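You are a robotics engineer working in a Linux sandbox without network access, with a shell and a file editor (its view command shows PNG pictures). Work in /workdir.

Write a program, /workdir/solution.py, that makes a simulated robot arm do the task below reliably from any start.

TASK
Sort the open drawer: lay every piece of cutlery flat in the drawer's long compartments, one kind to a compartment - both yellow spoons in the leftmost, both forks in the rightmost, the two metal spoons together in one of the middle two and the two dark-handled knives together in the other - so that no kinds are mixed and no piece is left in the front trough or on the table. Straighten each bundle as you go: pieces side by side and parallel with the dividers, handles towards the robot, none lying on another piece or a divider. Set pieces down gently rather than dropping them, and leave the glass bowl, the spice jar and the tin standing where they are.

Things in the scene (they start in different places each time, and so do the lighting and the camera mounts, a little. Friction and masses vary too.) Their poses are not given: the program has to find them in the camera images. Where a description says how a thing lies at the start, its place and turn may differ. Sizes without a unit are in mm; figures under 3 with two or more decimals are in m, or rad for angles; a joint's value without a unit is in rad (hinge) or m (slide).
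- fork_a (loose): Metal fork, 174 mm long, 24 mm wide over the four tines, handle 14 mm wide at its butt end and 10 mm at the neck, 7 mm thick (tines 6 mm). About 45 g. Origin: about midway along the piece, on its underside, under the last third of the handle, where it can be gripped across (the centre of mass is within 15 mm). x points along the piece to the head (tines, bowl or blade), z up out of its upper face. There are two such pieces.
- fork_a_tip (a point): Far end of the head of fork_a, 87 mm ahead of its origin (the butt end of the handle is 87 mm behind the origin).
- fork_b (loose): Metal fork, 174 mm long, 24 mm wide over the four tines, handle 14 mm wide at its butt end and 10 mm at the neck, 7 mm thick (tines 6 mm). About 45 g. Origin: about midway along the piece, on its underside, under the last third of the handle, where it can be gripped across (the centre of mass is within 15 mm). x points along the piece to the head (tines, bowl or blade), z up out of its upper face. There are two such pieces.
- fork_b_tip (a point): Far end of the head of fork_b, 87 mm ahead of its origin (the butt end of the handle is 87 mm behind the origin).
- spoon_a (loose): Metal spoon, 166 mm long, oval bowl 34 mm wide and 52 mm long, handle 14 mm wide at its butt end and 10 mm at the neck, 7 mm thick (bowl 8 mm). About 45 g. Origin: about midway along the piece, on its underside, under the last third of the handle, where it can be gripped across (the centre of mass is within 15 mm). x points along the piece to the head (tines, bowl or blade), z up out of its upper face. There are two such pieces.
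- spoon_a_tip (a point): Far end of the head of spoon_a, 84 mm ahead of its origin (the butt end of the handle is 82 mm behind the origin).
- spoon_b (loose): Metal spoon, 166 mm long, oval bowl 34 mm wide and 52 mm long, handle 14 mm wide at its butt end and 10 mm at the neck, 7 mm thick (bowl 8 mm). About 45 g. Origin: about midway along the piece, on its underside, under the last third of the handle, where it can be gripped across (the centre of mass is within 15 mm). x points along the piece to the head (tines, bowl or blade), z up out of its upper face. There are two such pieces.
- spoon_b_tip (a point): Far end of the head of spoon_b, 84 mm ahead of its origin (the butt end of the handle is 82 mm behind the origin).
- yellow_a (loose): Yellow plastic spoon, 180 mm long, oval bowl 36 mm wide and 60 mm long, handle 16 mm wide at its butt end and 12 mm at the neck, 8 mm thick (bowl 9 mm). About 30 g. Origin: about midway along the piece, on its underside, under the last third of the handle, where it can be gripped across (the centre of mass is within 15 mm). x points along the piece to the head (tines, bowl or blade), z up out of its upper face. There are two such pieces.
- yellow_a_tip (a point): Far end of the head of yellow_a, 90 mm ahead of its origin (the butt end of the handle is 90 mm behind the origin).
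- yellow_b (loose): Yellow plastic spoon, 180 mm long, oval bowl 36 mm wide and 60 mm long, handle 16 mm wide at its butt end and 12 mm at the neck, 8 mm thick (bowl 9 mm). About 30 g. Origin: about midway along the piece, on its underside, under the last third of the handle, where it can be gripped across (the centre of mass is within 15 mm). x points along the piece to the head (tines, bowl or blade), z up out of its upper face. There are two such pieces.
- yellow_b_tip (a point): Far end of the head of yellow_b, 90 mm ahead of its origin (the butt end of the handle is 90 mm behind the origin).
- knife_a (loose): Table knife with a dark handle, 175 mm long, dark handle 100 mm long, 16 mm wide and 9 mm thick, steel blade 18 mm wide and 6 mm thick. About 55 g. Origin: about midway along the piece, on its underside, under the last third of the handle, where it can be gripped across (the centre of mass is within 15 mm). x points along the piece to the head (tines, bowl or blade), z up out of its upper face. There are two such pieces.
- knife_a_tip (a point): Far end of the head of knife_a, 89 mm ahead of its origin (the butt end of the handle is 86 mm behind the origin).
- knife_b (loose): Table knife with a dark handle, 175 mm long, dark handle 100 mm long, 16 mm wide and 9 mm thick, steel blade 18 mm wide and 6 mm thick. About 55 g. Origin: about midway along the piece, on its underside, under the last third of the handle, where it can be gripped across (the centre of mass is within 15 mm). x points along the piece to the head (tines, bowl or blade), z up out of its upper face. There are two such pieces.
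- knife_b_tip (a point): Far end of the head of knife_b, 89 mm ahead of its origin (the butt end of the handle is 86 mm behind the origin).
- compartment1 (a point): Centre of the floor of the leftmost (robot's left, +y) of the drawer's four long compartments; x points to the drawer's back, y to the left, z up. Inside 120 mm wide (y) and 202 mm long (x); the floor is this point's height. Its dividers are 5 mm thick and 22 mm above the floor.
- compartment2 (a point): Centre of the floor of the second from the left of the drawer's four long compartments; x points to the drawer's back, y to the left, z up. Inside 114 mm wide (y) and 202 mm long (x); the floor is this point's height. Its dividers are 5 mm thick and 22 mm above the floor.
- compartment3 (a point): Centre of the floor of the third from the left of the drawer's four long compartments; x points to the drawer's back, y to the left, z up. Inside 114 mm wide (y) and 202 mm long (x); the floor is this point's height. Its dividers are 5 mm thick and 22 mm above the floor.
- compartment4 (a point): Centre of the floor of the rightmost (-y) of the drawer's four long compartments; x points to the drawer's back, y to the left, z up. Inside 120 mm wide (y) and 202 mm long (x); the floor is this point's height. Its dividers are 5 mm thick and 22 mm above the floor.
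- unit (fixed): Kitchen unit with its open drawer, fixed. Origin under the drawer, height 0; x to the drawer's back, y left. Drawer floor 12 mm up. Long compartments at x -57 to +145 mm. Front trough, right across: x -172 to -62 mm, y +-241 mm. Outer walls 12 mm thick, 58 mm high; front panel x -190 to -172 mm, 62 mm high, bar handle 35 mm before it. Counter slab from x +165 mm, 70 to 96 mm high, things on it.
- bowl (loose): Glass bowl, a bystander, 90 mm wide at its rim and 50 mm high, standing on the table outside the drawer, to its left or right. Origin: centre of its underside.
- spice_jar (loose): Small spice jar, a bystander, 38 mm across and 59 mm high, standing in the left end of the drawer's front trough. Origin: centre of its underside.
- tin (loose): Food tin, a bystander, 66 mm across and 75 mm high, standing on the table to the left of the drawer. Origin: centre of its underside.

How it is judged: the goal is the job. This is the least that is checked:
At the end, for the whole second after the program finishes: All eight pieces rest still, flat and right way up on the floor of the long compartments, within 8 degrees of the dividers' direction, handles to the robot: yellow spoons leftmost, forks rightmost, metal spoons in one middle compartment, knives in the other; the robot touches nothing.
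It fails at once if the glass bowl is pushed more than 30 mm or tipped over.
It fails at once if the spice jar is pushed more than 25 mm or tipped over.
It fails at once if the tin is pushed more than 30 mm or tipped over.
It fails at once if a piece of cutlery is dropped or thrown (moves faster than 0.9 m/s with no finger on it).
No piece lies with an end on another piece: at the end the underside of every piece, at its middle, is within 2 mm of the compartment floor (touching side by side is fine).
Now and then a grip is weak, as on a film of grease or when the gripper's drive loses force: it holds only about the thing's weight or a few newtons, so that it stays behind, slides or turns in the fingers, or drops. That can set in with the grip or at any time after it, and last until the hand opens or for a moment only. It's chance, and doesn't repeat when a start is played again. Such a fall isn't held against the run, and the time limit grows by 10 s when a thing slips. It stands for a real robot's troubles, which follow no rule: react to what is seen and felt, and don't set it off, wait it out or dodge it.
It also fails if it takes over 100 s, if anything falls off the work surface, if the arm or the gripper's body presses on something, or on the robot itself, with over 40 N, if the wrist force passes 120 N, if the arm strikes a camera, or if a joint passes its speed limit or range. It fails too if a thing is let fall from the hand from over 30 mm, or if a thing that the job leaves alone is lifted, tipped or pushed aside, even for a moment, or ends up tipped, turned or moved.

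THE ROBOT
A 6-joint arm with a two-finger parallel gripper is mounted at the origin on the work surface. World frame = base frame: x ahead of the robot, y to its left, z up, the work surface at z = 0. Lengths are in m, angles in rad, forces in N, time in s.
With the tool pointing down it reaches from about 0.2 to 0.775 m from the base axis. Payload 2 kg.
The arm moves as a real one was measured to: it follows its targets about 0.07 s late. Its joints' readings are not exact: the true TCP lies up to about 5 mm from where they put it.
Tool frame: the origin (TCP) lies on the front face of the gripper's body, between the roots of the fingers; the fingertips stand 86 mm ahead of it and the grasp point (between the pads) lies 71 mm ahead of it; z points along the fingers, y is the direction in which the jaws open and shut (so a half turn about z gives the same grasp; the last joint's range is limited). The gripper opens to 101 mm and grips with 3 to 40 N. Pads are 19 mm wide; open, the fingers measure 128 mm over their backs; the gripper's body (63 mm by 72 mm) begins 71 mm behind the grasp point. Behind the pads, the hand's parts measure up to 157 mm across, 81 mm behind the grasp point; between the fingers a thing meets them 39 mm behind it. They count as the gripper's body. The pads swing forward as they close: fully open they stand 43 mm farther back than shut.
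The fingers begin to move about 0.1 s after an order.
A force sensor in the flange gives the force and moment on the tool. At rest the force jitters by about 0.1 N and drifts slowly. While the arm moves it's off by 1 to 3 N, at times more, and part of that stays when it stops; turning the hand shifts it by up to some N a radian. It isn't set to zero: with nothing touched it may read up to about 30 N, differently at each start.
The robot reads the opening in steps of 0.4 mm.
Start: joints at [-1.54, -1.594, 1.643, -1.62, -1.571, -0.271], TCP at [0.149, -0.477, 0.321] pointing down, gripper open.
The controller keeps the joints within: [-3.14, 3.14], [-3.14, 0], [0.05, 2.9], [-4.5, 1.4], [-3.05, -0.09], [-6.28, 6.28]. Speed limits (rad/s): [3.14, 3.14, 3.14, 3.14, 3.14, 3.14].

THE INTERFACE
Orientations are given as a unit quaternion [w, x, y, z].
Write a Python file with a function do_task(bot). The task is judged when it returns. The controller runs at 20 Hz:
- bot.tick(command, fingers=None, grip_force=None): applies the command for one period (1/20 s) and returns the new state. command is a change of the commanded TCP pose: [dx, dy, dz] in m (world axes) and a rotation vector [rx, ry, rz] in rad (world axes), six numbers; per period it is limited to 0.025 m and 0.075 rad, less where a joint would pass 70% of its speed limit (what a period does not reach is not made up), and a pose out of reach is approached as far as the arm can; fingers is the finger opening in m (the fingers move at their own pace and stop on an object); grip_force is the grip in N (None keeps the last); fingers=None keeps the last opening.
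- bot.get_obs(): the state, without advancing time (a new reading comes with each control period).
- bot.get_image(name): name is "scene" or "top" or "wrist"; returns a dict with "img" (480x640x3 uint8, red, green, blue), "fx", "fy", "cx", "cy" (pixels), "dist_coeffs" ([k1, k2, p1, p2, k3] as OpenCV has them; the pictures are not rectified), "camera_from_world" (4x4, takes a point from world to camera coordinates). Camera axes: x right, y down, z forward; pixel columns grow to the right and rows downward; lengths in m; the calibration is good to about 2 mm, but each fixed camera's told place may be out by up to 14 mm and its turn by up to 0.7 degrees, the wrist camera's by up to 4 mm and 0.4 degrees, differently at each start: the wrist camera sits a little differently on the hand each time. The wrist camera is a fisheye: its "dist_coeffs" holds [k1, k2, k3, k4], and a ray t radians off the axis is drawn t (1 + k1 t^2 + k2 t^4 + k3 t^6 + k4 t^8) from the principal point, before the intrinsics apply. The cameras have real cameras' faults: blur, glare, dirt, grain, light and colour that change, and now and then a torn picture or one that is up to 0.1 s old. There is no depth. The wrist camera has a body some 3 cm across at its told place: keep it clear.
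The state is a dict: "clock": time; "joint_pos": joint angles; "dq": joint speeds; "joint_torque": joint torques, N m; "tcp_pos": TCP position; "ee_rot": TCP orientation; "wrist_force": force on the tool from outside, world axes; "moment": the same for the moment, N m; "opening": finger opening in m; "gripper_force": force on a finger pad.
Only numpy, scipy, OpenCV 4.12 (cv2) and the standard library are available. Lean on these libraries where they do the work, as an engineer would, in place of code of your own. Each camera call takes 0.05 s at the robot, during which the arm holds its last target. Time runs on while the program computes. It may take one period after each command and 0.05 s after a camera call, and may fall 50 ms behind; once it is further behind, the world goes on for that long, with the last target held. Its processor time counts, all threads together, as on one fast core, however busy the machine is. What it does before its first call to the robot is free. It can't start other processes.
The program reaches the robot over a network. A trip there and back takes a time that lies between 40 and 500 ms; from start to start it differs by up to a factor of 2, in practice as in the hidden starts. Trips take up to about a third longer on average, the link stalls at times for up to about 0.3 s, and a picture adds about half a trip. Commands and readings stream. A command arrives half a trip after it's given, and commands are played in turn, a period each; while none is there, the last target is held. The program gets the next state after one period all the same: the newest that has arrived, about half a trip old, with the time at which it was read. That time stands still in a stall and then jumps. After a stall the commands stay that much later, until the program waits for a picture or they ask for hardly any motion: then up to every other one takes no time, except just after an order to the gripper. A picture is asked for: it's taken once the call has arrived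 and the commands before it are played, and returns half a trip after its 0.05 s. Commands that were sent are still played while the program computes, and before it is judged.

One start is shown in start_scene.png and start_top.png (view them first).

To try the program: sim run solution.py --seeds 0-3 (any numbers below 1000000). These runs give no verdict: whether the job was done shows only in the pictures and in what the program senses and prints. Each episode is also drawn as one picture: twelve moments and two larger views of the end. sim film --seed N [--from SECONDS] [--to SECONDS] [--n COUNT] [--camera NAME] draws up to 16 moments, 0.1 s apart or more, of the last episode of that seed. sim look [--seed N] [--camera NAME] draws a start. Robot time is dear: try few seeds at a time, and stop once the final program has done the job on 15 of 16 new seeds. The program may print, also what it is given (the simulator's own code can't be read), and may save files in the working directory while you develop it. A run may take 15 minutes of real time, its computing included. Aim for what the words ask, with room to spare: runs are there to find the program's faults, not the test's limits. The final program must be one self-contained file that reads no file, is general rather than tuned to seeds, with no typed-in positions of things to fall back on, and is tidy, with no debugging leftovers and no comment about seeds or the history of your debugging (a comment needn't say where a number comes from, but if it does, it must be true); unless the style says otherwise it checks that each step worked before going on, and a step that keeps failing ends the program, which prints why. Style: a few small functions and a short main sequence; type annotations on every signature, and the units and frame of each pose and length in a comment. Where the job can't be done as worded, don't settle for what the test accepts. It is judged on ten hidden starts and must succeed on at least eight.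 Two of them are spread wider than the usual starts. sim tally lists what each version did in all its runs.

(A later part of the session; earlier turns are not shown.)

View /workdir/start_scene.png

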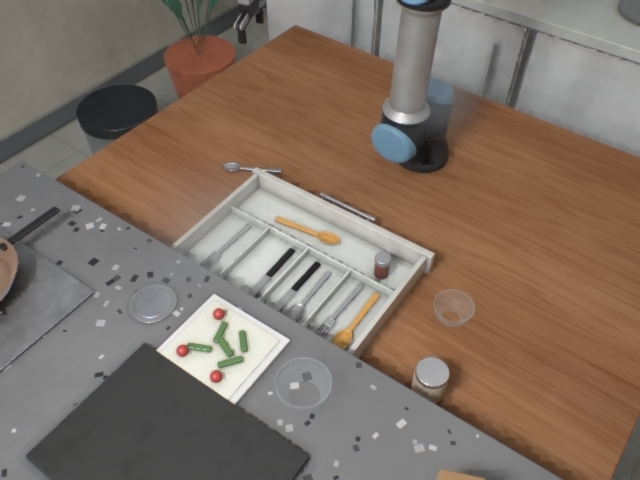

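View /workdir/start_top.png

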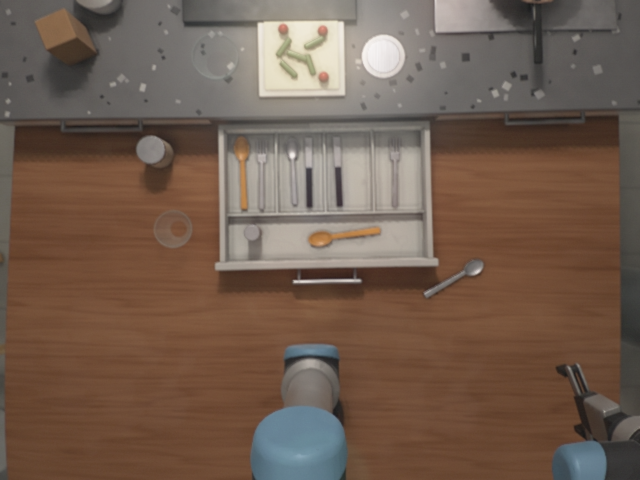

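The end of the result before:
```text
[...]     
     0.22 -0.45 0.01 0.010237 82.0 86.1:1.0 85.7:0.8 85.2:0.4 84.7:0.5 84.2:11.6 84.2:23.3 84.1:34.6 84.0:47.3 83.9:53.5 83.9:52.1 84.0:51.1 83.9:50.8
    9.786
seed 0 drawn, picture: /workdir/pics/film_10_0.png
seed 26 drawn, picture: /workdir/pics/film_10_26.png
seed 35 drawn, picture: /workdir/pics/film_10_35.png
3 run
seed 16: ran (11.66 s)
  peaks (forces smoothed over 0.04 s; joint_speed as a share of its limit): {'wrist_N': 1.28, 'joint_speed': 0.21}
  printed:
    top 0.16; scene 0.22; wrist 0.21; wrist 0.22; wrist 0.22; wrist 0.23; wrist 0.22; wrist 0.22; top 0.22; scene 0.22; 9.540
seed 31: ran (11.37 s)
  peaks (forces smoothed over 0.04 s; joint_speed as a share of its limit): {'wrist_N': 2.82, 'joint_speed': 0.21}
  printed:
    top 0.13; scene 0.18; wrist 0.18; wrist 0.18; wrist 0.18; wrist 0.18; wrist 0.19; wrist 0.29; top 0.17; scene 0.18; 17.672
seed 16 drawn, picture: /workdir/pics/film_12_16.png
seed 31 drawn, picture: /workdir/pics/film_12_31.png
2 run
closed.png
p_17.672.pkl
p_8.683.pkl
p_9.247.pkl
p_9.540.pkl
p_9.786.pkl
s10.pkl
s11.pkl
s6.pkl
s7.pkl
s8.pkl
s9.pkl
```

```bash
cd /workdir/data; mv p_8.683.pkl s0.pkl; mv p_9.247.pkl s26.pkl; mv p_9.786.pkl s35.pkl; mv p_9.540.pkl s16.pkl; mv p_17.672.pkl s31.pkl; cd ..; python3 -c "
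import cv2,numpy as np,pickle
D={i:pickle.load(open(f'data/s{i}.pkl','rb')) for i in (0,26,35,16,31)}
g=[[(0,3),(0,4),(0,6)],[(35,4),(16,4),(31,4)],[(26,7),(26,4),(31,5)]]
cv2.imwrite(f'm0.png',np.vstack([np.hstack([D[a][b]['img'] for a,b in r]) for r in g])[...,::-1])
"
```

View /workdir/m0.png

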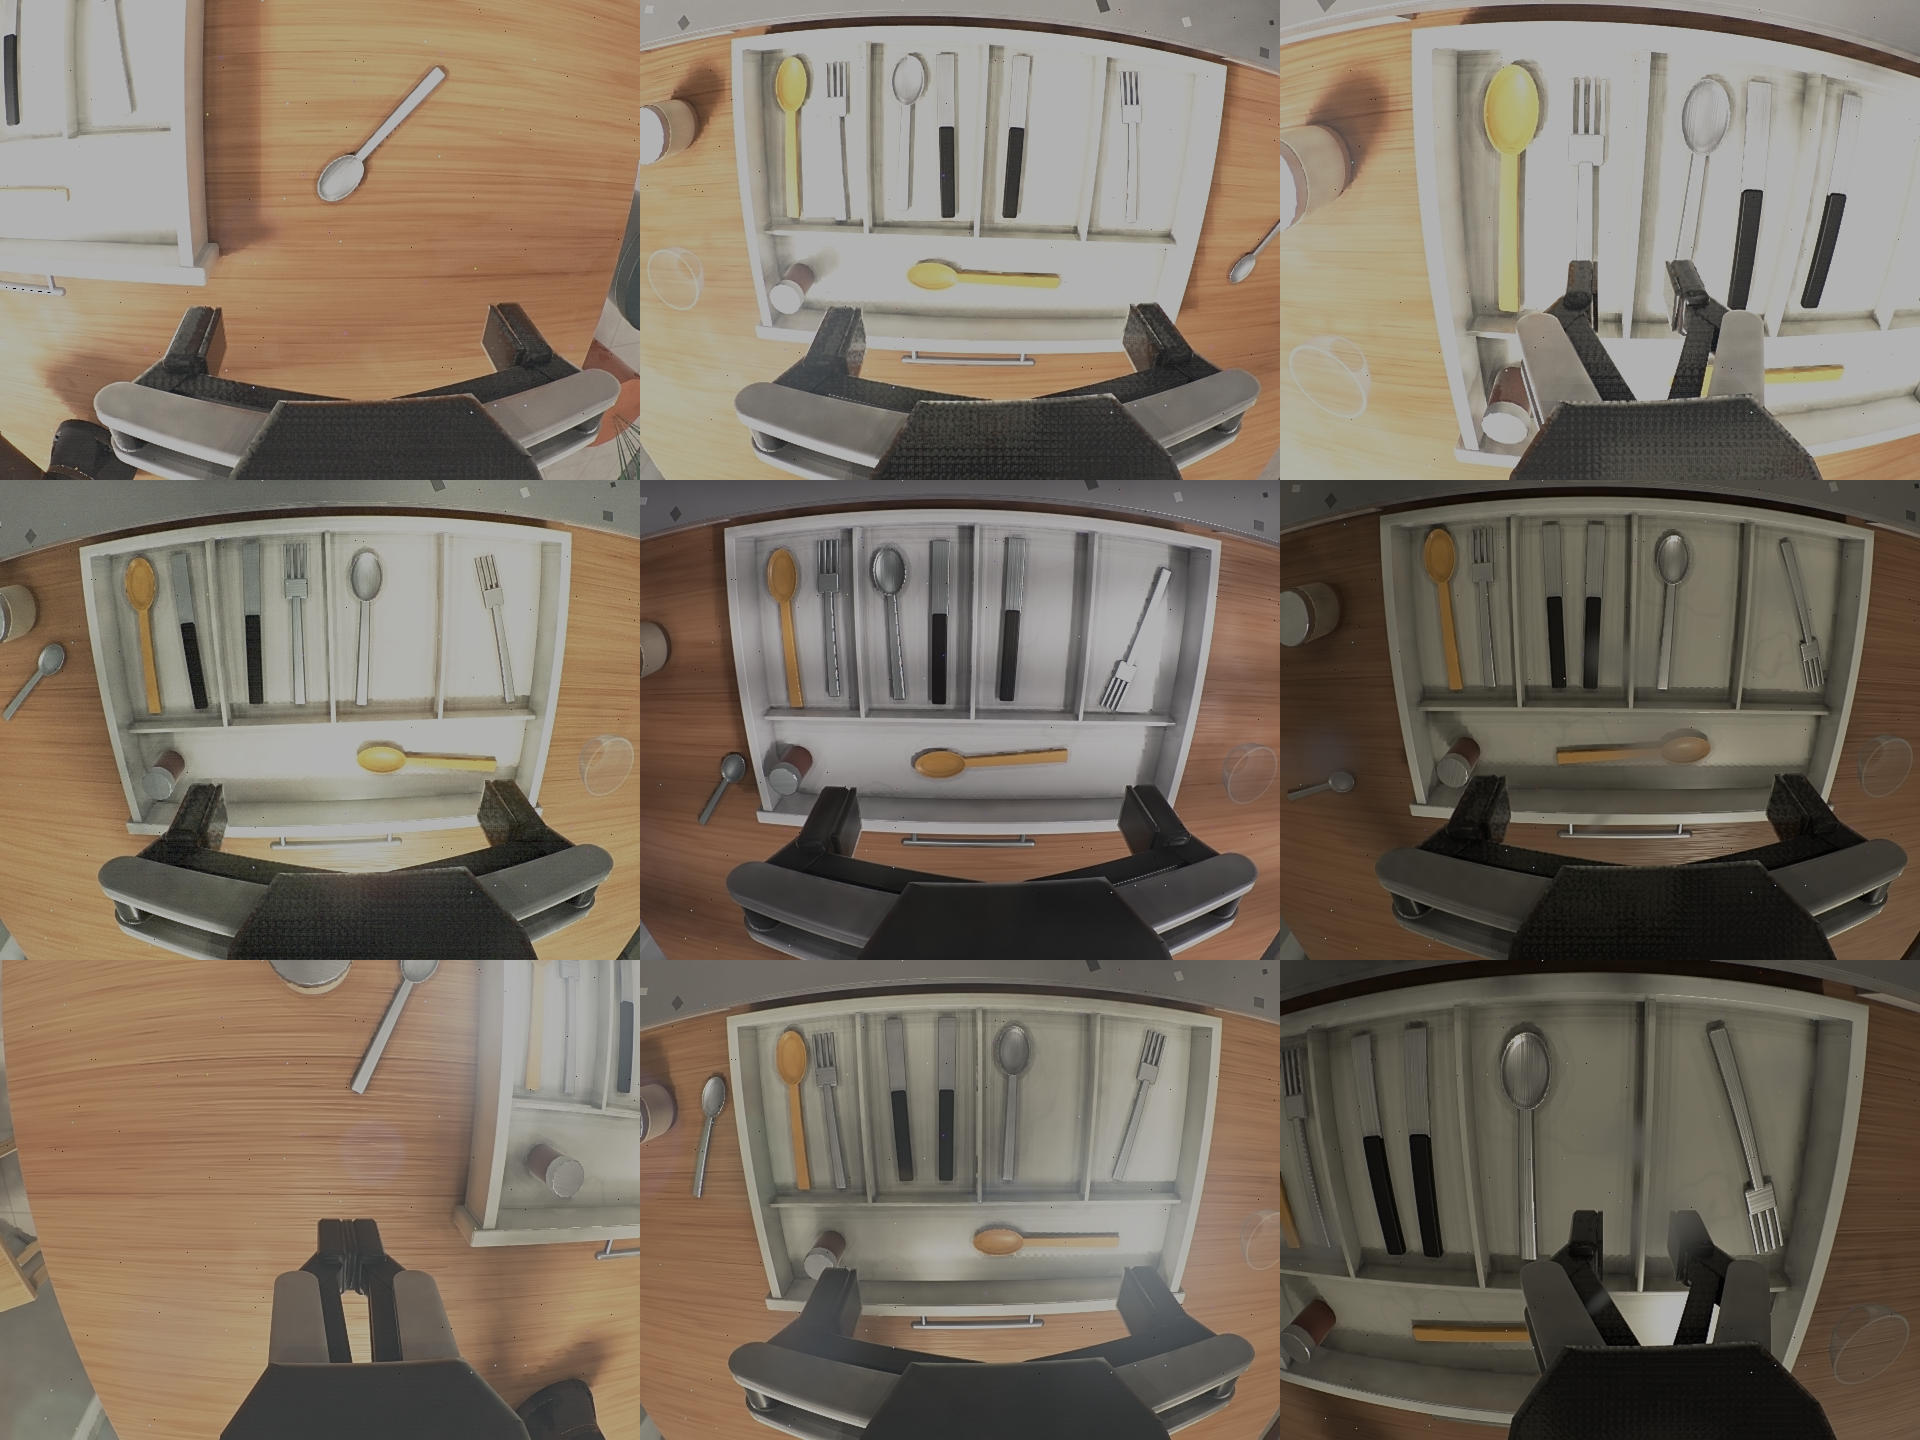

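```bash
cd /workdir; python3 -c "import scipy,numpy;print(scipy.__version__,numpy.__version__)"; cat > shapes.py <<'E'
import cv2,numpy as np,pickle
from scipy.spatial.transform import Rotation as R
D=pickle.load(open('data/s10.pkl','rb'))
im=D[2];o=im['obs'];T=np.eye(4); T[:3,:3]=R.from_quat(o['ee_rot'],scalar_first=True).as_matrix(); T[:3,3]=o['tcp_pos']
CT=im['camera_from_world']@T
K=np.array([[im['fx'],0,im['cx']],[0,im['fy'],im['cy']],[0,0,1]])
def pr(P):
    P=np.array(P,float)@CT[:3,:3].T+CT[:3,3]; return cv2.fisheye.distortPoints((P[:,:2]/P[:,2:])[None],K,im['dist_coeffs'])[0]
m=np.median([cv2.imread(f'looks/wrist_{i}.png') for i in range(36)],0).astype(np.uint8)
m=cv2.resize(cv2.convertScaleAbs(m,alpha=1.7),None,fx=3,fy=3,interpolation=cv2.INTER_CUBIC)
for s in(1,-1):
  for x in (.0095,-.0095):
    for y in (.0505,.064):
      for z in (.042,.022,.012):
        u=pr([[x,s*y,z]])[0]; cv2.circle(m,tuple(((u+.5)*3).astype(int)),2,(0,255,0) if x>0 else (255,0,0),-1)
  for p in ([.0315,s*.036,0],[.015,s*.025,0]):
        u=pr([p])[0]; cv2.circle(m,tuple(((u+.5)*3).astype(int)),3,(0,0,255),-1)
im=D[6];C=im['camera_from_world'];r=.0002
H=np.c_[-C[:3,1]*r,-C[:3,0]*r,C[:3]@[.72,.25,.019,1]]
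a,b=cv2.fisheye.initUndistortRectifyMap(K,im['dist_coeffs'],np.eye(3),np.linalg.inv(H),(1920,1100),cv2.CV_32FC1)
v=cv2.convertScaleAbs(cv2.remap(im['img'],a,b,cv2.INTER_CUBIC)[...,::-1],alpha=1.5)
cv2.imwrite('m0.png',np.vstack([v,m[840:]]))
E
python3 shapes.py
```

View /workdir/m0.png

```text
1.16.1 2.3.5
```

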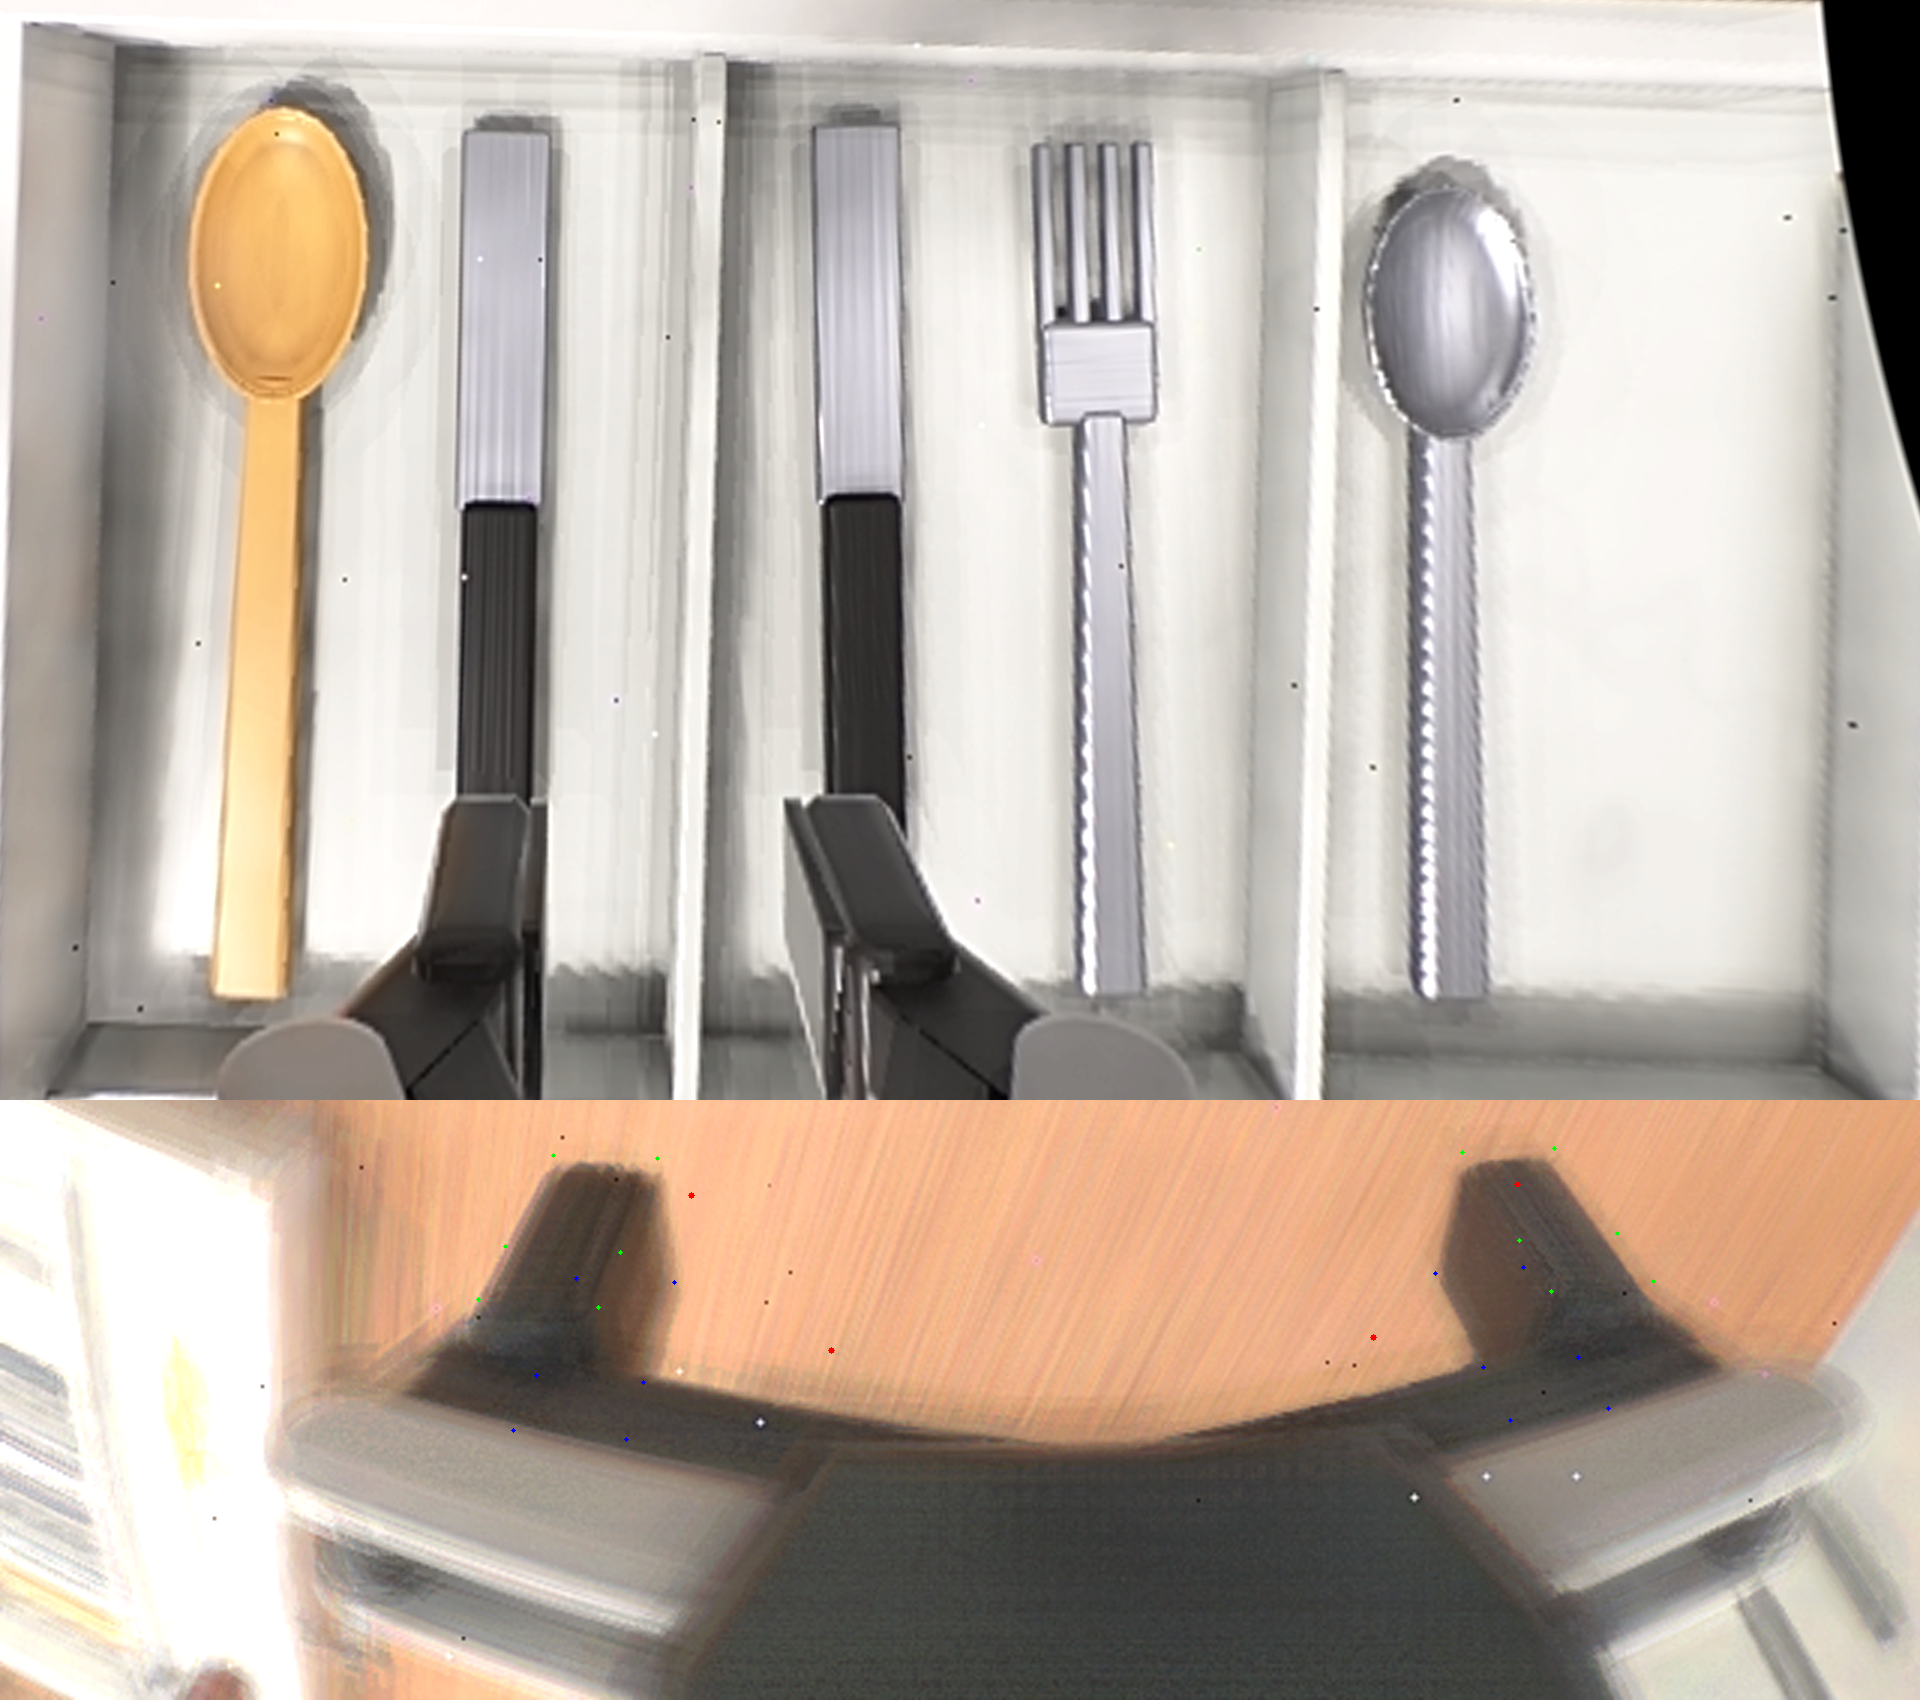

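```bash
cd /workdir; cat > part1.py <<'E'
"""Sort the cutlery in an open drawer, one kind to a compartment.

Things are found by fitting their outlines to camera pictures warped onto a level plane.
Lengths are in m, angles in rad, forces in N. The "work frame" is the world frame until the
drawer is found and the drawer's frame (x to its back, y left, z up from the table) after that.
"""
from dataclasses import dataclass, field
from itertools import product
from typing import Any, Callable, Optional, Sequence

import cv2
import numpy as np
from scipy import fft
from scipy.optimize import differential_evolution
from scipy.spatial.transform import Rotation

Array = np.ndarray
Pose = np.ndarray  # [x, y, z, yaw, pitch] of a thing's origin, work frame; pitch > 0 is head up
Shot = dict[str, Any]  # a picture as the robot gives it, plus "camera" (4x4, from the work frame)

# The drawer, in its own frame.
FLOOR, DIVIDER_TOP, WALL_TOP = 0.012, 0.034, 0.058
BAY_X = 0.044  # middle of the long compartments ("bays")
BAY_Y = (0.181, 0.0595, -0.0595, -0.181)
BAY_HALF_WIDTH = 0.057
TROUGH_X = -0.117


class StepFailed(Exception):
    """A step did not have the effect it should."""


# ---------------------------------------------------------------- shapes

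@dataclass
class Outline:
    points: Array  # (n, 3) along the edges, in the thing's frame
    facing: Array  # exp(2i * direction of the edge's normal), so that light and dark count alike
    weights: Array  # sum to 1


def outline(*parts: tuple[float, Sequence], step: float = 0.003) -> Outline:
    """Sample parts, each a share of the weight and a list of 3-D polylines, about every step."""
    points, facing, weights = [], [], []
    for share, lines in parts:
        for line in map(np.array, lines):
            for a, b in zip(line, line[1:]):
                n = max(1, round(np.linalg.norm(b - a) / step))
                points += [a + (b - a) * (i + 0.5) / n for i in range(n)]
                facing += [-np.exp(2j * np.arctan2(b[1] - a[1], b[0] - a[0]))] * n
        added = len(points) - len(weights)
        weights += [share / added] * added
    return Outline(np.float32(points), np.complex64(facing), np.float32(weights))


def ellipse(x: float, length: float, width: float, z: float) -> list[Array]:
    t = np.linspace(0, 2 * np.pi, 41)
    return [np.c_[x + length / 2 * np.cos(t), width / 2 * np.sin(t), np.full_like(t, z)]]


def sides(x0: float, y0: float, x1: float, y1: float, z: float) -> list[list]:
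    """An edge and its mirror image in y."""
    return [[(x0, s * y0, z), (x1, s * y1, z)] for s in (1, -1)]


def across(xs: Sequence[float], y: float, z: float) -> list[list]:
    return [[(x, -y, z), (x, y, z)] for x in xs]


@dataclass(eq=False)
class Kind:
    name: str
    shape: Outline
    width: float  # of the handle at the origin
    balance: float  # x of the estimated centre of mass, piece frame
    neck: float  # x where the head begins, piece frame


FORK = Kind("fork", outline(
    (0.28, sides(-0.087, 0.007, 0.031, 0.005, 0.006)), (0.07, across([-0.087], 0.006, 0.006)),
    (0.15, sides(0.031, 0.012, 0.087, 0.012, 0.005)),
    (0.20, [e for y in (0.0016, 0.0052, 0.0084) for e in sides(0.054, y, 0.085, y, 0.005)]),
    (0.30, across([0.031, 0.051, 0.087], 0.011, 0.005))), 0.011, 0.001, 0.031)
SPOON = Kind("metal spoon", outline(
    (0.33, sides(-0.082, 0.007, 0.032, 0.005, 0.006)), (0.07, across([-0.082], 0.006, 0.006)),
    (0.60, ellipse(0.058, 0.052, 0.034, 0.008))), 0.011, 0.007, 0.032)
YELLOW = Kind("yellow spoon", outline(
    (0.33, sides(-0.090, 0.008, 0.030, 0.006, 0.007)), (0.07, across([-0.090], 0.007, 0.007)),
    (0.60, ellipse(0.060, 0.060, 0.036, 0.009))), 0.013, 0.007, 0.030)
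KNIFE = Kind("knife", outline(
    (0.35, sides(-0.086, 0.008, 0.014, 0.008, 0.007)),
    (0.30, sides(0.014, 0.009, 0.089, 0.009, 0.005)),
    (0.35, across([-0.086, 0.014, 0.089], 0.007, 0.007))), 0.016, -0.002, 0.014)
KINDS = (YELLOW, KNIFE, SPOON, FORK)

DRAWER = outline(
    (0.25, [e for y in (0.241, 0.253) for e in sides(-0.172, y, 0.145, y, WALL_TOP)]),
    (0.30, across([0.145, 0.157], 0.241, WALL_TOP) + across([-0.172, -0.190], 0.265, 0.062)),
    (0.30, [e for y in (0.0025, 0.1163, 0.1213) for e in sides(-0.057, y, 0.145, y, DIVIDER_TOP)]),
    (0.15, across([-0.057, -0.062], 0.241, DIVIDER_TOP)), step=0.008)
COUNTER = outline((1.0, across([0.165], 0.7, 0.096)), step=0.01)
JAR = outline((1.0, ellipse(0, 0.038, 0.038, 0.059)))
TIN = outline((1.0, ellipse(0, 0.066, 0.066, 0.075)))
BOWL = outline((1.0, ellipse(0, 0.090, 0.090, 0.050)))
# Silhouette of one fully open finger as the wrist camera sees it, tool frame.
OPEN_FINGER = np.array([(0.0075, 0.064, 0.016), (0.0075, 0.0635, 0.0415), (0.009, 0.0505, 0.0415),
                        (-0.009, 0.0505, 0.0415), (-0.009, 0.0505, 0.025)])


def wrap(angle: float) -> float:
    return (angle + np.pi) % (2 * np.pi) - np.pi


def placed(points: Array, poses: Array) -> Array:
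    """Points (n, 3) of a thing at each of poses (m, 5): (m, n, 3), work frame."""
    x, y, z, yaw, pitch = np.float32(np.atleast_2d(poses)).T[:, :, None]
    px, py, pz = np.float32(points).T
    ahead = px * np.cos(pitch) - pz * np.sin(pitch)
    return np.stack([x + ahead * np.cos(yaw) - py * np.sin(yaw),
                     y + ahead * np.sin(yaw) + py * np.cos(yaw),
                     z + px * np.sin(pitch) + pz * np.cos(pitch)], -1)


def in_drawer(pose: Array) -> Array:
    return (abs(pose[..., 1]) < 0.253) & (pose[..., 0] > -0.19) & (pose[..., 0] < 0.157)


# ---------------------------------------------------------------- vision

class View:
    """A picture warped onto a square of the level plane through centre (x, y, z, work frame)."""

    def __init__(self, shot: Shot, centre: Sequence[float], size: float, pixel: float) -> None:
        self.z, self.pixel, self.corner = centre[2], pixel, np.float32(centre[:2]) - size / 2
        camera = shot["camera"]
        self.eye = np.float32(np.linalg.inv(camera)[:3, 3])
        to_ray = np.c_[camera[:3, :2] * pixel, camera[:3] @ [*self.corner, self.z, 1]]
        lens = np.array([[shot["fx"], 0, shot["cx"]], [0, shot["fy"], shot["cy"]], [0, 0, 1]])
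        model = cv2.fisheye if len(shot["dist_coeffs"]) == 4 else cv2
        maps = model.initUndistortRectifyMap(lens, np.array(shot["dist_coeffs"]), np.eye(3),
                                             np.linalg.inv(to_ray), (round(size / pixel),) * 2,
                                             cv2.CV_32FC1)
        clear = shot.get("clear", np.ones(shot["img"].shape[:2], np.uint8))
        self.visible = np.float32(cv2.remap(clear, *maps, cv2.INTER_NEAREST))
        rgb = cv2.remap(shot["img"], *maps, cv2.INTER_LINEAR, borderMode=cv2.BORDER_REPLICATE)
        red, green, blue = cv2.split(np.log(cv2.GaussianBlur(np.float32(rgb) + 10, (0, 0), 0.6)))
        self.light, self.warmth = (red + green + blue) / 3, (red + green) / 2 - blue
        edges = sum((cv2.Sobel(c, -1, 1, 0) + 1j * cv2.Sobel(c, -1, 0, 1)) ** 2
                    for c in (self.light, 0.7 * self.warmth))
        power = abs(edges)
        usual = 0.5 * cv2.GaussianBlur(power, (0, 0), 3) + 3 * np.median(power[::3, ::3]) + 1e-3
        self.edges = np.complex64(edges / (power + usual) * self.visible)

    def sample(self, layer: Array, points: Array) -> Array:
        """The layer's values where points (m, n, 3, work frame) appear."""
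        scale = (self.eye[2] - self.z) / (self.eye[2] - points[..., 2])
        u, v = (np.float32(((points[..., i] - self.eye[i]) * scale + self.eye[i] - self.corner[i])
                           / self.pixel) for i in (0, 1))
        planes = layer.view(np.float32).reshape(*layer.shape, -1)
        return cv2.remap(planes, u, v, cv2.INTER_LINEAR).view(layer.dtype).reshape(u.shape)

    def match(self, shape: Outline, poses: Array) -> Array:
        """How well the picture's edges follow the visible outline at each pose (1 at best)."""
        points = placed(shape.points, poses)
        agreement = self.sample(self.edges, points) @ (shape.facing.conj() * shape.weights)
        seen = np.maximum(self.sample(self.visible, points) @ shape.weights, 0.75)
        return (agreement * np.exp(-2j * np.atleast_2d(poses)[:, 3])).real / seen

    def likeness(self, kind: Kind, poses: Array) -> Array:
        """The edge match at each pose, cut down where the colours are wrong for the kind."""
        x = np.r_[np.linspace(-0.075, 0.005, 8), np.linspace(0.035, 0.075, 4)]
        axis = placed(np.c_[x, 0 * x, 0 * x + 0.007], poses)
        light, warmth = self.sample(self.light, axis), self.sample(self.warmth, axis)
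        dark_handle = light[:, 8:].mean(1) - light[:, :8].mean(1)
        if kind is YELLOW:
            colour = np.interp(warmth.mean(1), [0.1, 0.35], [0.3, 1])
        elif kind is KNIFE:
            colour = np.interp(dark_handle - warmth[:, 8:].mean(1).clip(0), [0, 0.3], [0.3, 1])
        else:
            colour = np.interp(warmth.mean(1), [0.3, 0.55], [1, 0.3])
        return self.match(kind.shape, poses) * colour

    def search(self, shape: Outline, z: float, yaws: Array) -> Array:
        """Level poses (m, 5) at height z where the outline roughly matches."""
        small = cv2.pyrDown(np.dstack([self.edges.real, self.edges.imag]))
        spectrum, cell = fft.fft2(small[..., 0] + 1j * small[..., 1]), 2 * self.pixel
        poses = []
        for yaw in yaws:
            u, v, _ = np.rint(placed(shape.points, [0, 0, 0, yaw, 0])[0] / cell).astype(int).T
            stamp = np.zeros_like(spectrum)
            np.add.at(stamp, (v, u), shape.facing * shape.weights * np.exp(2j * yaw))
            score = fft.ifft2(spectrum * fft.fft2(stamp).conj()).real.copy()
            v, u = np.nonzero(score == cv2.dilate(score, np.ones((7, 7))))
            for i in np.argsort(score[v, u])[-12:]:
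                poses.append([*(self.corner + cell * np.array([u[i], v[i]])), z, yaw, 0])
        return np.array(poses)


def maximise(score: Callable[[Array], Array], guess: Array, reach: Sequence[float]
             ) -> tuple[Array, float]:
    """The best argument within reach of the guess, and its score."""
    result = differential_evolution(
        lambda d: -score(guess + d.T), [(-r, r) for r in reach], x0=np.zeros(len(reach)), seed=0,
        popsize=25, maxiter=30, tol=0.003, polish=False, vectorized=True, updating="deferred")
    return guess + result.x, -result.fun


def locate(view: View, shape: Outline, z: float, turn: float = 0.0) -> tuple[Pose, float]:
    """The best level pose at height z, with a yaw within turn, and its score."""
    poses = view.search(shape, z, np.arange(-turn, turn + 0.01, 0.02))
    guess = poses[np.argmax(view.match(shape, poses))]
    reach = [3 * view.pixel, 3 * view.pixel, 0, min(turn, 0.02), 0]
    return maximise(lambda p: view.match(shape, p), guess, reach)


@dataclass(eq=False)
class Piece:
    kind: Kind
    pose: Pose
    score: float


def same_place(a: Pose, b: Pose) -> bool:
    """Whether two poses lie along one line so closely that they must be one piece."""
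    offset = complex(*(b - a)[:2]) * np.exp(-1j * a[3])
    return abs(offset.real) < 0.09 and abs(offset.imag) < 0.011 and abs(np.sin(a[3] - b[3])) < 0.2


def candidates(view: View, kind: Kind, inside: bool) -> list[Piece]:
    """The likeliest places for a kind, either inside the drawer or on the table."""
    poses = view.search(kind.shape, FLOOR if inside else 0.0, np.radians(np.arange(-180, 180, 4)))
    poses = poses[in_drawer(poses) == inside]
    found: list[Piece] = []
    for guess in poses[np.argsort(-view.likeness(kind, poses))][:40]:
        if len(found) < 4 and not any(same_place(p.pose, guess) and
                                      np.cos(p.pose[3] - guess[3]) > 0 for p in found):
            found.append(Piece(kind, *maximise(lambda p: view.likeness(kind, p), guess,
                                               [0.004, 0.004, 0, 0.06, 0])))
    return found


def mount_error(shot: Shot) -> tuple[Array, float]:
    """Where the open fingers seem to be less where they are, and the score of that fit.

    The shot's work frame must be the tool frame, in which the result is given too."""
    view = View(shot, (0, 0, OPEN_FINGER[1, 2]), 0.18, 0.0005)
    fingers = [OPEN_FINGER, OPEN_FINGER * [1, -1, 1]]
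    shape = outline((1.0, [view.eye + (f - view.eye) * (view.z - view.eye[2])
                           / (f[:, 2:] - view.eye[2]) for f in fingers]), step=0.001)
    pose, score = maximise(lambda p: view.match(shape, p), np.zeros(5), [0.006] * 3 + [0, 0])
    return pose[:3], score
E
cat > t1.py <<'E'
from part1 import *
import pickle,time,glob
np.set_printoptions(precision=4,suppress=True,linewidth=160)
def tool(o):
    T=np.eye(4); T[:3,:3]=Rotation.from_quat(o['ee_rot'],scalar_first=True).as_matrix(); T[:3,3]=o['tcp_pos']; return T
def fr(p):
    T=np.eye(4); T[:3,:3]=Rotation.from_euler('z',p[3]).as_matrix(); T[:3,3]=p[:3]; return T
for s in (0,6,7,8,9,10,11,16,26,31,35):
    D=pickle.load(open(f'data/s{s}.pkl','rb')); print('==',s)
    w=D[2]; w['camera']=w['camera_from_world']@tool(w['obs']); t=time.time(); e,sc=mount_error(w); print('mount',e*1e3,round(sc,2),round(time.time()-t,2),end=' ')
    w=D[4]; w['camera']=w['camera_from_world']@tool(w['obs']); print(mount_error(w)[0]*1e3)
    for i in (1,0):
        D[i]['camera']=D[i]['camera_from_world']; t=time.time(); p,sc=locate(View(D[i],(.5,0,WALL_TOP),1.024,.002),DRAWER,0,.3); print(D[i]['name'],p,round(sc,2),round(time.time()-t,2),end=' ')
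    for w in D[2:8]:
        S=np.eye(4); S[:3,3]=tool(w['obs'])[:3,:3]@e; w['camera']=w['camera_from_world']@S
    v=View(D[4],(p[0],p[1],.045),.6,.001); p,sc=locate(v,DRAWER,0,.2); print('\nwrist',p,round(sc,2))
    for i in (4,5,6):
        v=View(D[i],(p[0],p[1],.045),.6,.001); q,sc=maximise(lambda q:v.match(DRAWER,q),p,[.005,.005,.008,.02,0]); print('  ',((q-p)*1e3).round(1),round(sc,2),end='')
    print()
    for w in D[2:8]: w['camera']=w['camera']@fr(p)
    t=time.time();v=View(D[4],(0,0,.019),.512,.001)
    for k in KINDS: print(k.name,[(round(c.score,2),*(c.pose[:2]*1e3).round().astype(int).tolist(),round(np.degrees(c.pose[3]))) for c in candidates(v,k,True)].__repr__().replace('np.float64',''))
    print(round(time.time()-t,2),'jar',locate(View(D[4],(-.117,.17,.071),.16,.001),JAR,FLOOR))
    for i,y in((3,-.42),(7,.42)):
        v=View(D[i],(-.06,y,.007),.512,.001); print(y,[(round(float(c.score),2),*(c.pose[:2]*1e3).round().astype(int).tolist(),round(np.degrees(c.pose[3]))) for c in candidates(v,SPOON,False)][:2],'bowl',locate(View(D[i],(-.06,y,.05),.512,.001),BOWL,0)[1].round(2),'tin',locate(View(D[i],(-.06,y,.075),.512,.001),TIN,0)[1].round(2))
E
OMP_NUM_THREADS=1 python3 t1.py
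```

```text
== 0
mount [-1.418   0.9641 -1.6276] 0.69 0.03 [-1.5188  1.2099 -1.5177]
scene [ 0.5425 -0.0078  0.     -0.06    0.    ] 0.38 0.09 top [ 0.5666 -0.0072  0.     -0.048   0.    ] 0.51 0.07 
wrist [ 0.5627 -0.1294  0.     -0.0367  0.    ] 0.32
   [0.1 0.1 0.6 0.1 0. ] 0.28   [-2.3 -0.3 -6.1 -6.6  0. ] 0.21   [-4.1  2.3  3.7 -2.9  0. ] 0.18
yellow spoon [((0.7), -128, 111, 88), ((0.28), -129, 110, -94), ((0.21), -125, 231, -91), ((0.2), -133, 103, -108)]
knife [((0.69), 35, 88, 0), ((0.64), 32, 159, 3), ((0.4), -38, 88, -181), ((0.39), 142, -171, 91)]
metal spoon [((0.54), 34, 202, -3), ((0.39), -120, 229, -97), ((0.39), -118, 116, 96), ((0.38), 39, 213, -15)]
fork [((0.43), 34, -43, 10), ((0.32), 108, 232, 0), ((0.37), -70, 212, 91), ((0.32), -69, -35, 90)]
0.63 jar (array([-0.0965,  0.1636,  0.012 ,  0.    ,  0.    ]), np.float64(0.3920658826828003))
-0.42 [(0.72, -67, -296, 141), (0.39, -75, -303, 131)] bowl 0.27 tin 0.26
0.42 [(0.37, -308, 589, -82), (0.41, -312, 347, 73)] bowl 0.79 tin 0.32
== 6
mount [ 0.8984  1.1305 -2.2257] 0.75 0.03 [ 0.9196  1.0712 -2.8632]
scene [ 0.57   -0.0066  0.     -0.0026  0.    ] 0.54 0.09 top [ 0.5519 -0.0103  0.     -0.004   0.    ] 0.51 0.08 
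wrist [ 0.5549 -0.0033  0.      0.0003  0.    ] 0.41
   [-3.2 -0.2 -0.  -8.8  0. ] 0.63   [-2.6  0.1 -0.4 -8.1  0. ] 0.55   [-2.6 -0.2  0.1 -9.1  0. ] 0.53
yellow spoon [((0.66), 44, 197, 1), ((0.64), -111, -23, -91), ((0.32), -112, -22, 92), ((0.29), 51, 202, 164)]
knife [((0.62), 35, 85, -1), ((0.65), 43, 151, 2), ((0.3), 46, -172, 176), ((0.27), -52, -215, 95)]
metal spoon [((0.43), 44, 206, -7), ((0.5), 36, -38, 1), ((0.42), -102, -29, -99), ((0.43), 43, 189, 10)]
fork [((0.47), 44, -176, -6), ((0.41), 41, 35, -2), ((0.33), -61, -34, 90), ((0.3), -62, 90, 92)]
0.66 jar (array([-0.1191,  0.2095,  0.012 ,  0.    ,  0.    ]), np.float64(0.6255011558532715))
-0.42 [(0.34, -308, -179, -53), (0.32, -305, -634, 54)] bowl 0.59 tin 0.26
0.42 [(0.72, -182, 385, -40), (0.41, -93, 309, 139)] bowl 0.3 tin 0.61
== 7
mount [ 0.5859 -1.1102 -0.506 ] 0.76 0.03 [ 0.6196 -1.3062 -0.6368]
scene [ 0.5453  0.0388  0.     -0.023   0.    ] 0.43 0.08 top [ 0.5574  0.0135  0.     -0.0155  0.    ] 0.51 0.08 
wrist [ 0.5537  0.0165  0.     -0.0178  0.    ] 0.62
   [-0.1  0.9 -0.4 -1.1  0. ] 0.7   [ 1.2  1.7 -0.6 -0.3  0. ] 0.58   [ 0.8  1.5 -0.1 -2.6  0. ] 0.56
yellow spoon [((0.65), 47, 201, -2), ((0.64), -119, -29, -87), ((0.3), 38, 201, 171), ((0.32), -116, -28, 89)]
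knife [((0.66), 40, 83, 3), ((0.64), 40, 153, 3), ((0.4), 153, -249, 90), ((0.32), 76, 135, -181)]
metal spoon [((0.51), 48, -33, 0), ((0.4), -110, -35, -95), ((0.43), 51, 192, 7), ((0.39), 50, 208, -9)]
fork [((0.45), 39, -168, 12), ((0.49), 38, 37, -2), ((0.28), 49, -32, 2), ((0.32), -57, -89, -90)]
0.68 jar (array([-0.1129,  0.1762,  0.012 ,  0.    ,  0.    ]), np.float64(0.615257978439331))
-0.42 [(0.7, -130, -442, 94), (0.53, -135, -326, -89)] bowl 0.26 tin 0.22
0.42 [(0.39, -287, 211, 74), (0.35, -296, 453, -70)] bowl 0.74 tin 0.51
== 8
mount [-0.6046 -1.8047 -0.6154] 0.7 0.03 [-0.3927 -1.934  -0.886 ]
scene [0.567  0.0294 0.     0.0147 0.    ] 0.43 0.08 top [0.5525 0.012  0.     0.0171 0.    ] 0.58 0.08 
wrist [ 0.5494 -0.0941  0.      0.0179  0.    ] 0.46
   [ 0.2 -0.1  0.3  0.4  0. ] 0.36   [ 1.7 -3.4 -0.7 -4.   0. ] 0.31   [ 0.1 -3.   1.3  0.8  0. ] 0.32
yellow spoon [((0.66), -119, 82, 98), ((0.33), -141, 200, -77), ((0.28), -118, 84, -85), ((0.26), -140, 149, 107)]
knife [((0.76), 40, 78, 1), ((0.45), -32, 77, -179), ((0.35), -61, -253, 86), ((0.32), 58, 246, -11)]
metal spoon [((0.57), 44, 196, 1), ((0.43), -132, 196, -85), ((0.44), -146, 200, -70), ((0.41), -124, 80, 91)]
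fork [((0.47), 39, 150, 0), ((0.37), 37, 138, 1), ((0.34), -50, 24, -91), ((0.44), 47, -67, -5)]
0.71 jar (array([-0.0945,  0.1466,  0.012 ,  0.    ,  0.    ]), np.float64(0.3912392854690552))
-0.42 [(0.35, -54, -349, 88), (0.32, -64, -344, -92)] bowl 0.5 tin 0.26
0.42 [(0.76, -62, 509, 143), (0.44, -154, 580, -39)] bowl 0.23 tin 0.45
== 9
mount [ 0.8307  1.6149 -0.3997] 0.77 0.03 [ 0.6664  1.679  -0.638 ]
scene [0.5649 0.0121 0.     0.04   0.    ] 0.4 0.09 top [ 0.5787 -0.0054  0.      0.0154  0.    ] 0.33 0.08 
wrist [ 0.5617 -0.0017  0.      0.0224  0.    ] 0.4
   [-0.  -5.  -0.5 -0.2  0. ] 0.67   [ 0.3 -4.  -1.1 -0.8  0. ] 0.55   [-0.9 -4.4 -0.5 -1.7  0. ] 0.57
yellow spoon [((0.67), -109, -119, 93), ((0.73), 39, 196, -2), ((0.32), 38, 196, 176), ((0.28), -106, -121, -84)]
knife [((0.71), 47, 35, 0), ((0.7), 39, 80, 1), ((0.37), 41, 150, -176), ((0.41), 47, -173, -164)]
metal spoon [((0.56), 43, -44, 1), ((0.48), 38, 196, -3), ((0.46), -101, -114, 101), ((0.42), -117, -115, 86)]
fork [((0.52), 44, -172, 15), ((0.34), -54, 28, -88), ((0.45), 40, 152, 3), ((0.33), -56, 84, 90)]
0.66 jar (array([-0.1168,  0.2065,  0.012 ,  0.    ,  0.    ]), np.float64(0.7562229633331299))
-0.42 [(0.74, -155, -408, 168), (0.48, -268, -382, -14)] bowl 0.28 tin 0.25
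0.42 [(0.37, -91, 604, 91), (0.33, -281, 478, -75)] bowl 0.5 tin 0.3
== 10
mount [-2.287  -2.7915  2.6213] 0.75 0.03 [-2.1761 -2.782   1.5436]
scene [ 0.5732  0.0175  0.     -0.02    0.    ] 0.43 0.08 top [ 0.565  -0.0093  0.     -0.0325  0.    ] 0.55 0.06 
wrist [ 0.5782  0.1005  0.     -0.03    0.    ] 0.32
   [-0.6  4.6 -0.2  5.6  0. ] 0.28   [-1.1  2.4  8.   6.4  0. ] 0.31   [-1.9  4.6  8.   7.   0. ] 0.3
yellow spoon [((0.67), -132, -118, 85), ((0.69), 30, 96, -1), ((0.39), -132, -119, -95), ((0.35), 23, 96, 177)]
knife [((0.68), 28, 48, 1), ((0.71), 31, -25, 3), ((0.32), -142, -222, 81), ((0.34), 37, -18, 176)]
metal spoon [((0.6), 28, -145, 3), ((0.44), 29, 100, -7), ((0.44), -121, -113, 95), ((0.44), 36, 86, 7)]
fork [((0.48), 30, -74, 2), ((0.35), -62, -138, 92), ((0.34), 117, 160, 0), ((0.38), -188, 160, -180)]
0.66 jar (array([-0.1384,  0.0921,  0.012 ,  0.    ,  0.    ]), np.float64(0.6116427977879842))
-0.42 [(0.41, 28, -291, 12), (0.3, -178, -263, 88)] bowl 0.81 tin 0.3
0.42 [(0.49, -192, 303, -158), (0.43, -309, 369, -83)] bowl 0.3 tin 0.59
== 11
mount [-3.1391  1.1028  1.2185] 0.74 0.02 [-3.1115  1.0457  1.087 ]
scene [ 0.5402 -0.0118  0.     -0.0342  0.    ] 0.51 0.07 top [ 0.5315 -0.0003  0.     -0.0341  0.    ] 0.26 0.07 
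wrist [ 0.543   0.0052  0.     -0.041   0.    ] 0.43
   [-0.6 -5.  -0.8  1.1  0. ] 0.59   [ 0.9 -3.7 -1.5  2.1  0. ] 0.54   [-0.5 -4.   0.4  0.7  0. ] 0.5
yellow spoon [((0.69), 48, 197, 0), ((0.57), -111, -112, 88), ((0.37), 49, 205, -9), ((0.46), 51, 189, 9)]
knife [((0.74), 44, -41, 0), ((0.73), 41, 33, 3), ((0.4), 152, 216, -91), ((0.43), -30, 30, -178)]
metal spoon [((0.62), 45, 76, 2), ((0.44), 46, 203, -7), ((0.49), -115, -113, 85), ((0.42), 54, 187, 9)]
fork [((0.45), 48, 148, 0), ((0.52), 38, -174, -13), ((0.33), -50, -158, 92), ((0.34), -57, 84, 90)]
0.67 jar (array([-0.1303,  0.1804,  0.012 ,  0.    ,  0.    ]), np.float64(0.6358369588851929))
-0.42 [(0.72, -13, -460, 53), (0.55, 57, -367, -127)] bowl 0.3 tin 0.26
0.42 [(0.35, -292, 214, 69), (0.3, 23, 328, 77)] bowl 0.76 tin 0.44
== 16
mount [-1.632  -0.8331 -1.6721] 0.76 0.03 [-1.427  -1.0316 -2.0621]
scene [ 0.574   0.0262  0.     -0.0159  0.    ] 0.52 0.08 top [ 0.5481 -0.0128  0.     -0.0148  0.    ] 0.46 0.08 
wrist [ 0.5631 -0.1156  0.      0.0001  0.    ] 0.29
   [ -0.2  -0.1  -1.8 -19.    0. ] 0.32   [  0.9  -2.6   8.  -17.9   0. ] 0.31   [  4.8  -0.5  -0.5 -10.2   0. ] 0.21
yellow spoon [((0.7), -126, 92, 94), ((0.29), -126, 90, -88), ((0.3), -131, 212, -89), ((0.26), -136, 95, 83)]
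knife [((0.7), 31, 150, 0), ((0.7), 34, 76, -1), ((0.47), 141, -183, 91), ((0.37), 125, -183, 90)]
metal spoon [((0.61), 31, 199, 1), ((0.44), -134, 90, 86), ((0.43), -124, 206, -96), ((0.43), -145, 211, -75)]
fork [((0.4), 23, -71, 162), ((0.34), -67, 148, -91), ((0.32), 142, -139, -90), ((0.3), 36, 74, -2)]
0.7 jar (array([-0.1004,  0.1491,  0.012 ,  0.    ,  0.    ]), np.float64(0.40458327531814575))
-0.42 [(0.3, -188, -208, -89), (0.28, -300, -521, 71)] bowl 0.73 tin 0.37
0.42 [(0.59, -195, 471, -42), (0.46, -109, 393, 137)] bowl 0.23 tin 0.52
== 26
mount [-2.7547 -1.1802 -0.3769] 0.75 0.03 [-2.6267 -1.175  -1.1677]
scene [0.5654 0.018  0.     0.0244 0.    ] 0.39 0.08 top [ 0.5384 -0.0053  0.      0.0068  0.    ] 0.61 0.08 
wrist [ 0.5506 -0.0034  0.      0.012   0.    ] 0.44
   [ 0.  -4.8  0.  -0.2  0. ] 0.67   [ 1.8 -4.2  0.1  0.   0. ] 0.57   [-0.4 -4.4  0.3 -0.9  0. ] 0.58
yellow spoon [((0.71), 45, 194, -1), ((0.55), -116, -88, 88), ((0.35), 50, 205, -13), ((0.3), -31, 197, 177)]
knife [((0.69), 47, 78, 3), ((0.67), 47, 29, -1), ((0.43), -24, 75, -178), ((0.37), 50, -178, 170)]
metal spoon [((0.51), 44, -39, -1), ((0.55), -117, -89, 88), ((0.44), 52, 184, 8), ((0.48), 45, 202, -10)]
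fork [((0.51), 47, -182, -12), ((0.46), 41, 154, 2), ((0.29), 58, 4, 0), ((0.31), -58, -96, -90)]
0.71 jar (array([-0.0876,  0.1556,  0.012 ,  0.    ,  0.    ]), np.float64(0.37502574920654297))
-0.42 [(0.34, -98, -340, -83), (0.37, -113, -341, -88)] bowl 0.65 tin 0.35
0.42 [(0.56, 15, 330, -24), (0.35, -291, 240, 67)] bowl 0.31 tin 0.35
== 31
mount [2.6742 2.7641 0.5257] 0.74 0.03 [ 2.711   2.8068 -0.3728]
scene [ 0.5629 -0.0104  0.      0.0201  0.    ] 0.38 0.08 top [ 0.5802 -0.0147  0.     -0.0046  0.    ] 0.51 0.08 
wrist [ 0.5724 -0.1304  0.     -0.0062  0.    ] 0.35
   [-0.9 -0.8 -3.  -1.1  0. ] 0.32   [-0.3 -1.9  6.9 -3.   0. ] 0.27   [-4.4  1.1  8.  -9.5  0. ] 0.23
yellow spoon [((0.57), -132, 106, -85), ((0.3), -132, 106, 95), ((0.27), 147, -138, -98), ((0.27), -149, 108, -102)]
knife [((0.72), 32, 154, -1), ((0.67), 33, 194, 3), ((0.47), -40, 156, -182), ((0.5), -39, 190, -178)]
metal spoon [((0.6), 29, 77, -3), ((0.39), -124, 100, -92), ((0.39), 148, 86, -169), ((0.4), 150, 74, -182)]
fork [((0.36), -62, 22, -91), ((0.34), -62, -40, 91), ((0.32), -69, 78, 90), ((0.5), 36, -82, -160)]
0.74 jar (array([-0.0734,  0.1023,  0.012 ,  0.    ,  0.    ]), np.float64(0.25315558910369873))
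-0.42 [(0.35, -226, -236, 91), (0.34, -201, -242, 90)] bowl 0.37 tin 0.27
0.42 [(0.71, -215, 572, -72), (0.48, -183, 461, 105)] bowl 0.23 tin 0.26
== 35
mount [-2.4987  0.591   3.2696] 0.73 0.03 [-2.4544  0.6676  2.3432]
scene [ 0.5476 -0.0035  0.      0.0317  0.    ] 0.41 0.08 top [ 0.5507 -0.0025  0.      0.0401  0.    ] 0.52 0.09 
wrist [ 0.565  -0.1112  0.      0.0383  0.    ] 0.31
   [-2.6 -1.5 -6.2  0.2  0. ] 0.28   [-2.4 -3.2 -4.9 -6.1  0. ] 0.22   [-0.8  2.4  7.9  4.4  0. ] 0.24
yellow spoon [((0.65), -133, -2, 83), ((0.32), -134, -3, -99), ((0.3), -140, 0, 75), ((0.23), 139, -176, -91)]
knife [((0.71), 35, 194, -2), ((0.45), -37, 197, 178), ((0.5), 140, 207, -90), ((0.28), 45, 245, -11)]
metal spoon [((0.63), 26, 78, -3), ((0.42), -140, 3, 76), ((0.43), 143, 80, -175), ((0.4), 142, 69, 175)]
fork [((0.42), 26, -77, 15), ((0.5), 33, 148, -1), ((0.33), -71, 203, 91), ((0.32), 27, 76, -3)]
0.74 jar (array([-0.1335,  0.2191,  0.012 ,  0.    ,  0.    ]), np.float64(0.25114327669143677))
-0.42 [(0.34, -231, -240, 88), (0.33, -232, -245, -92)] bowl 0.37 tin 0.23
0.42 [(0.74, -13, 512, -57), (0.56, 51, 416, 125)] bowl 0.24 tin 0.25
```

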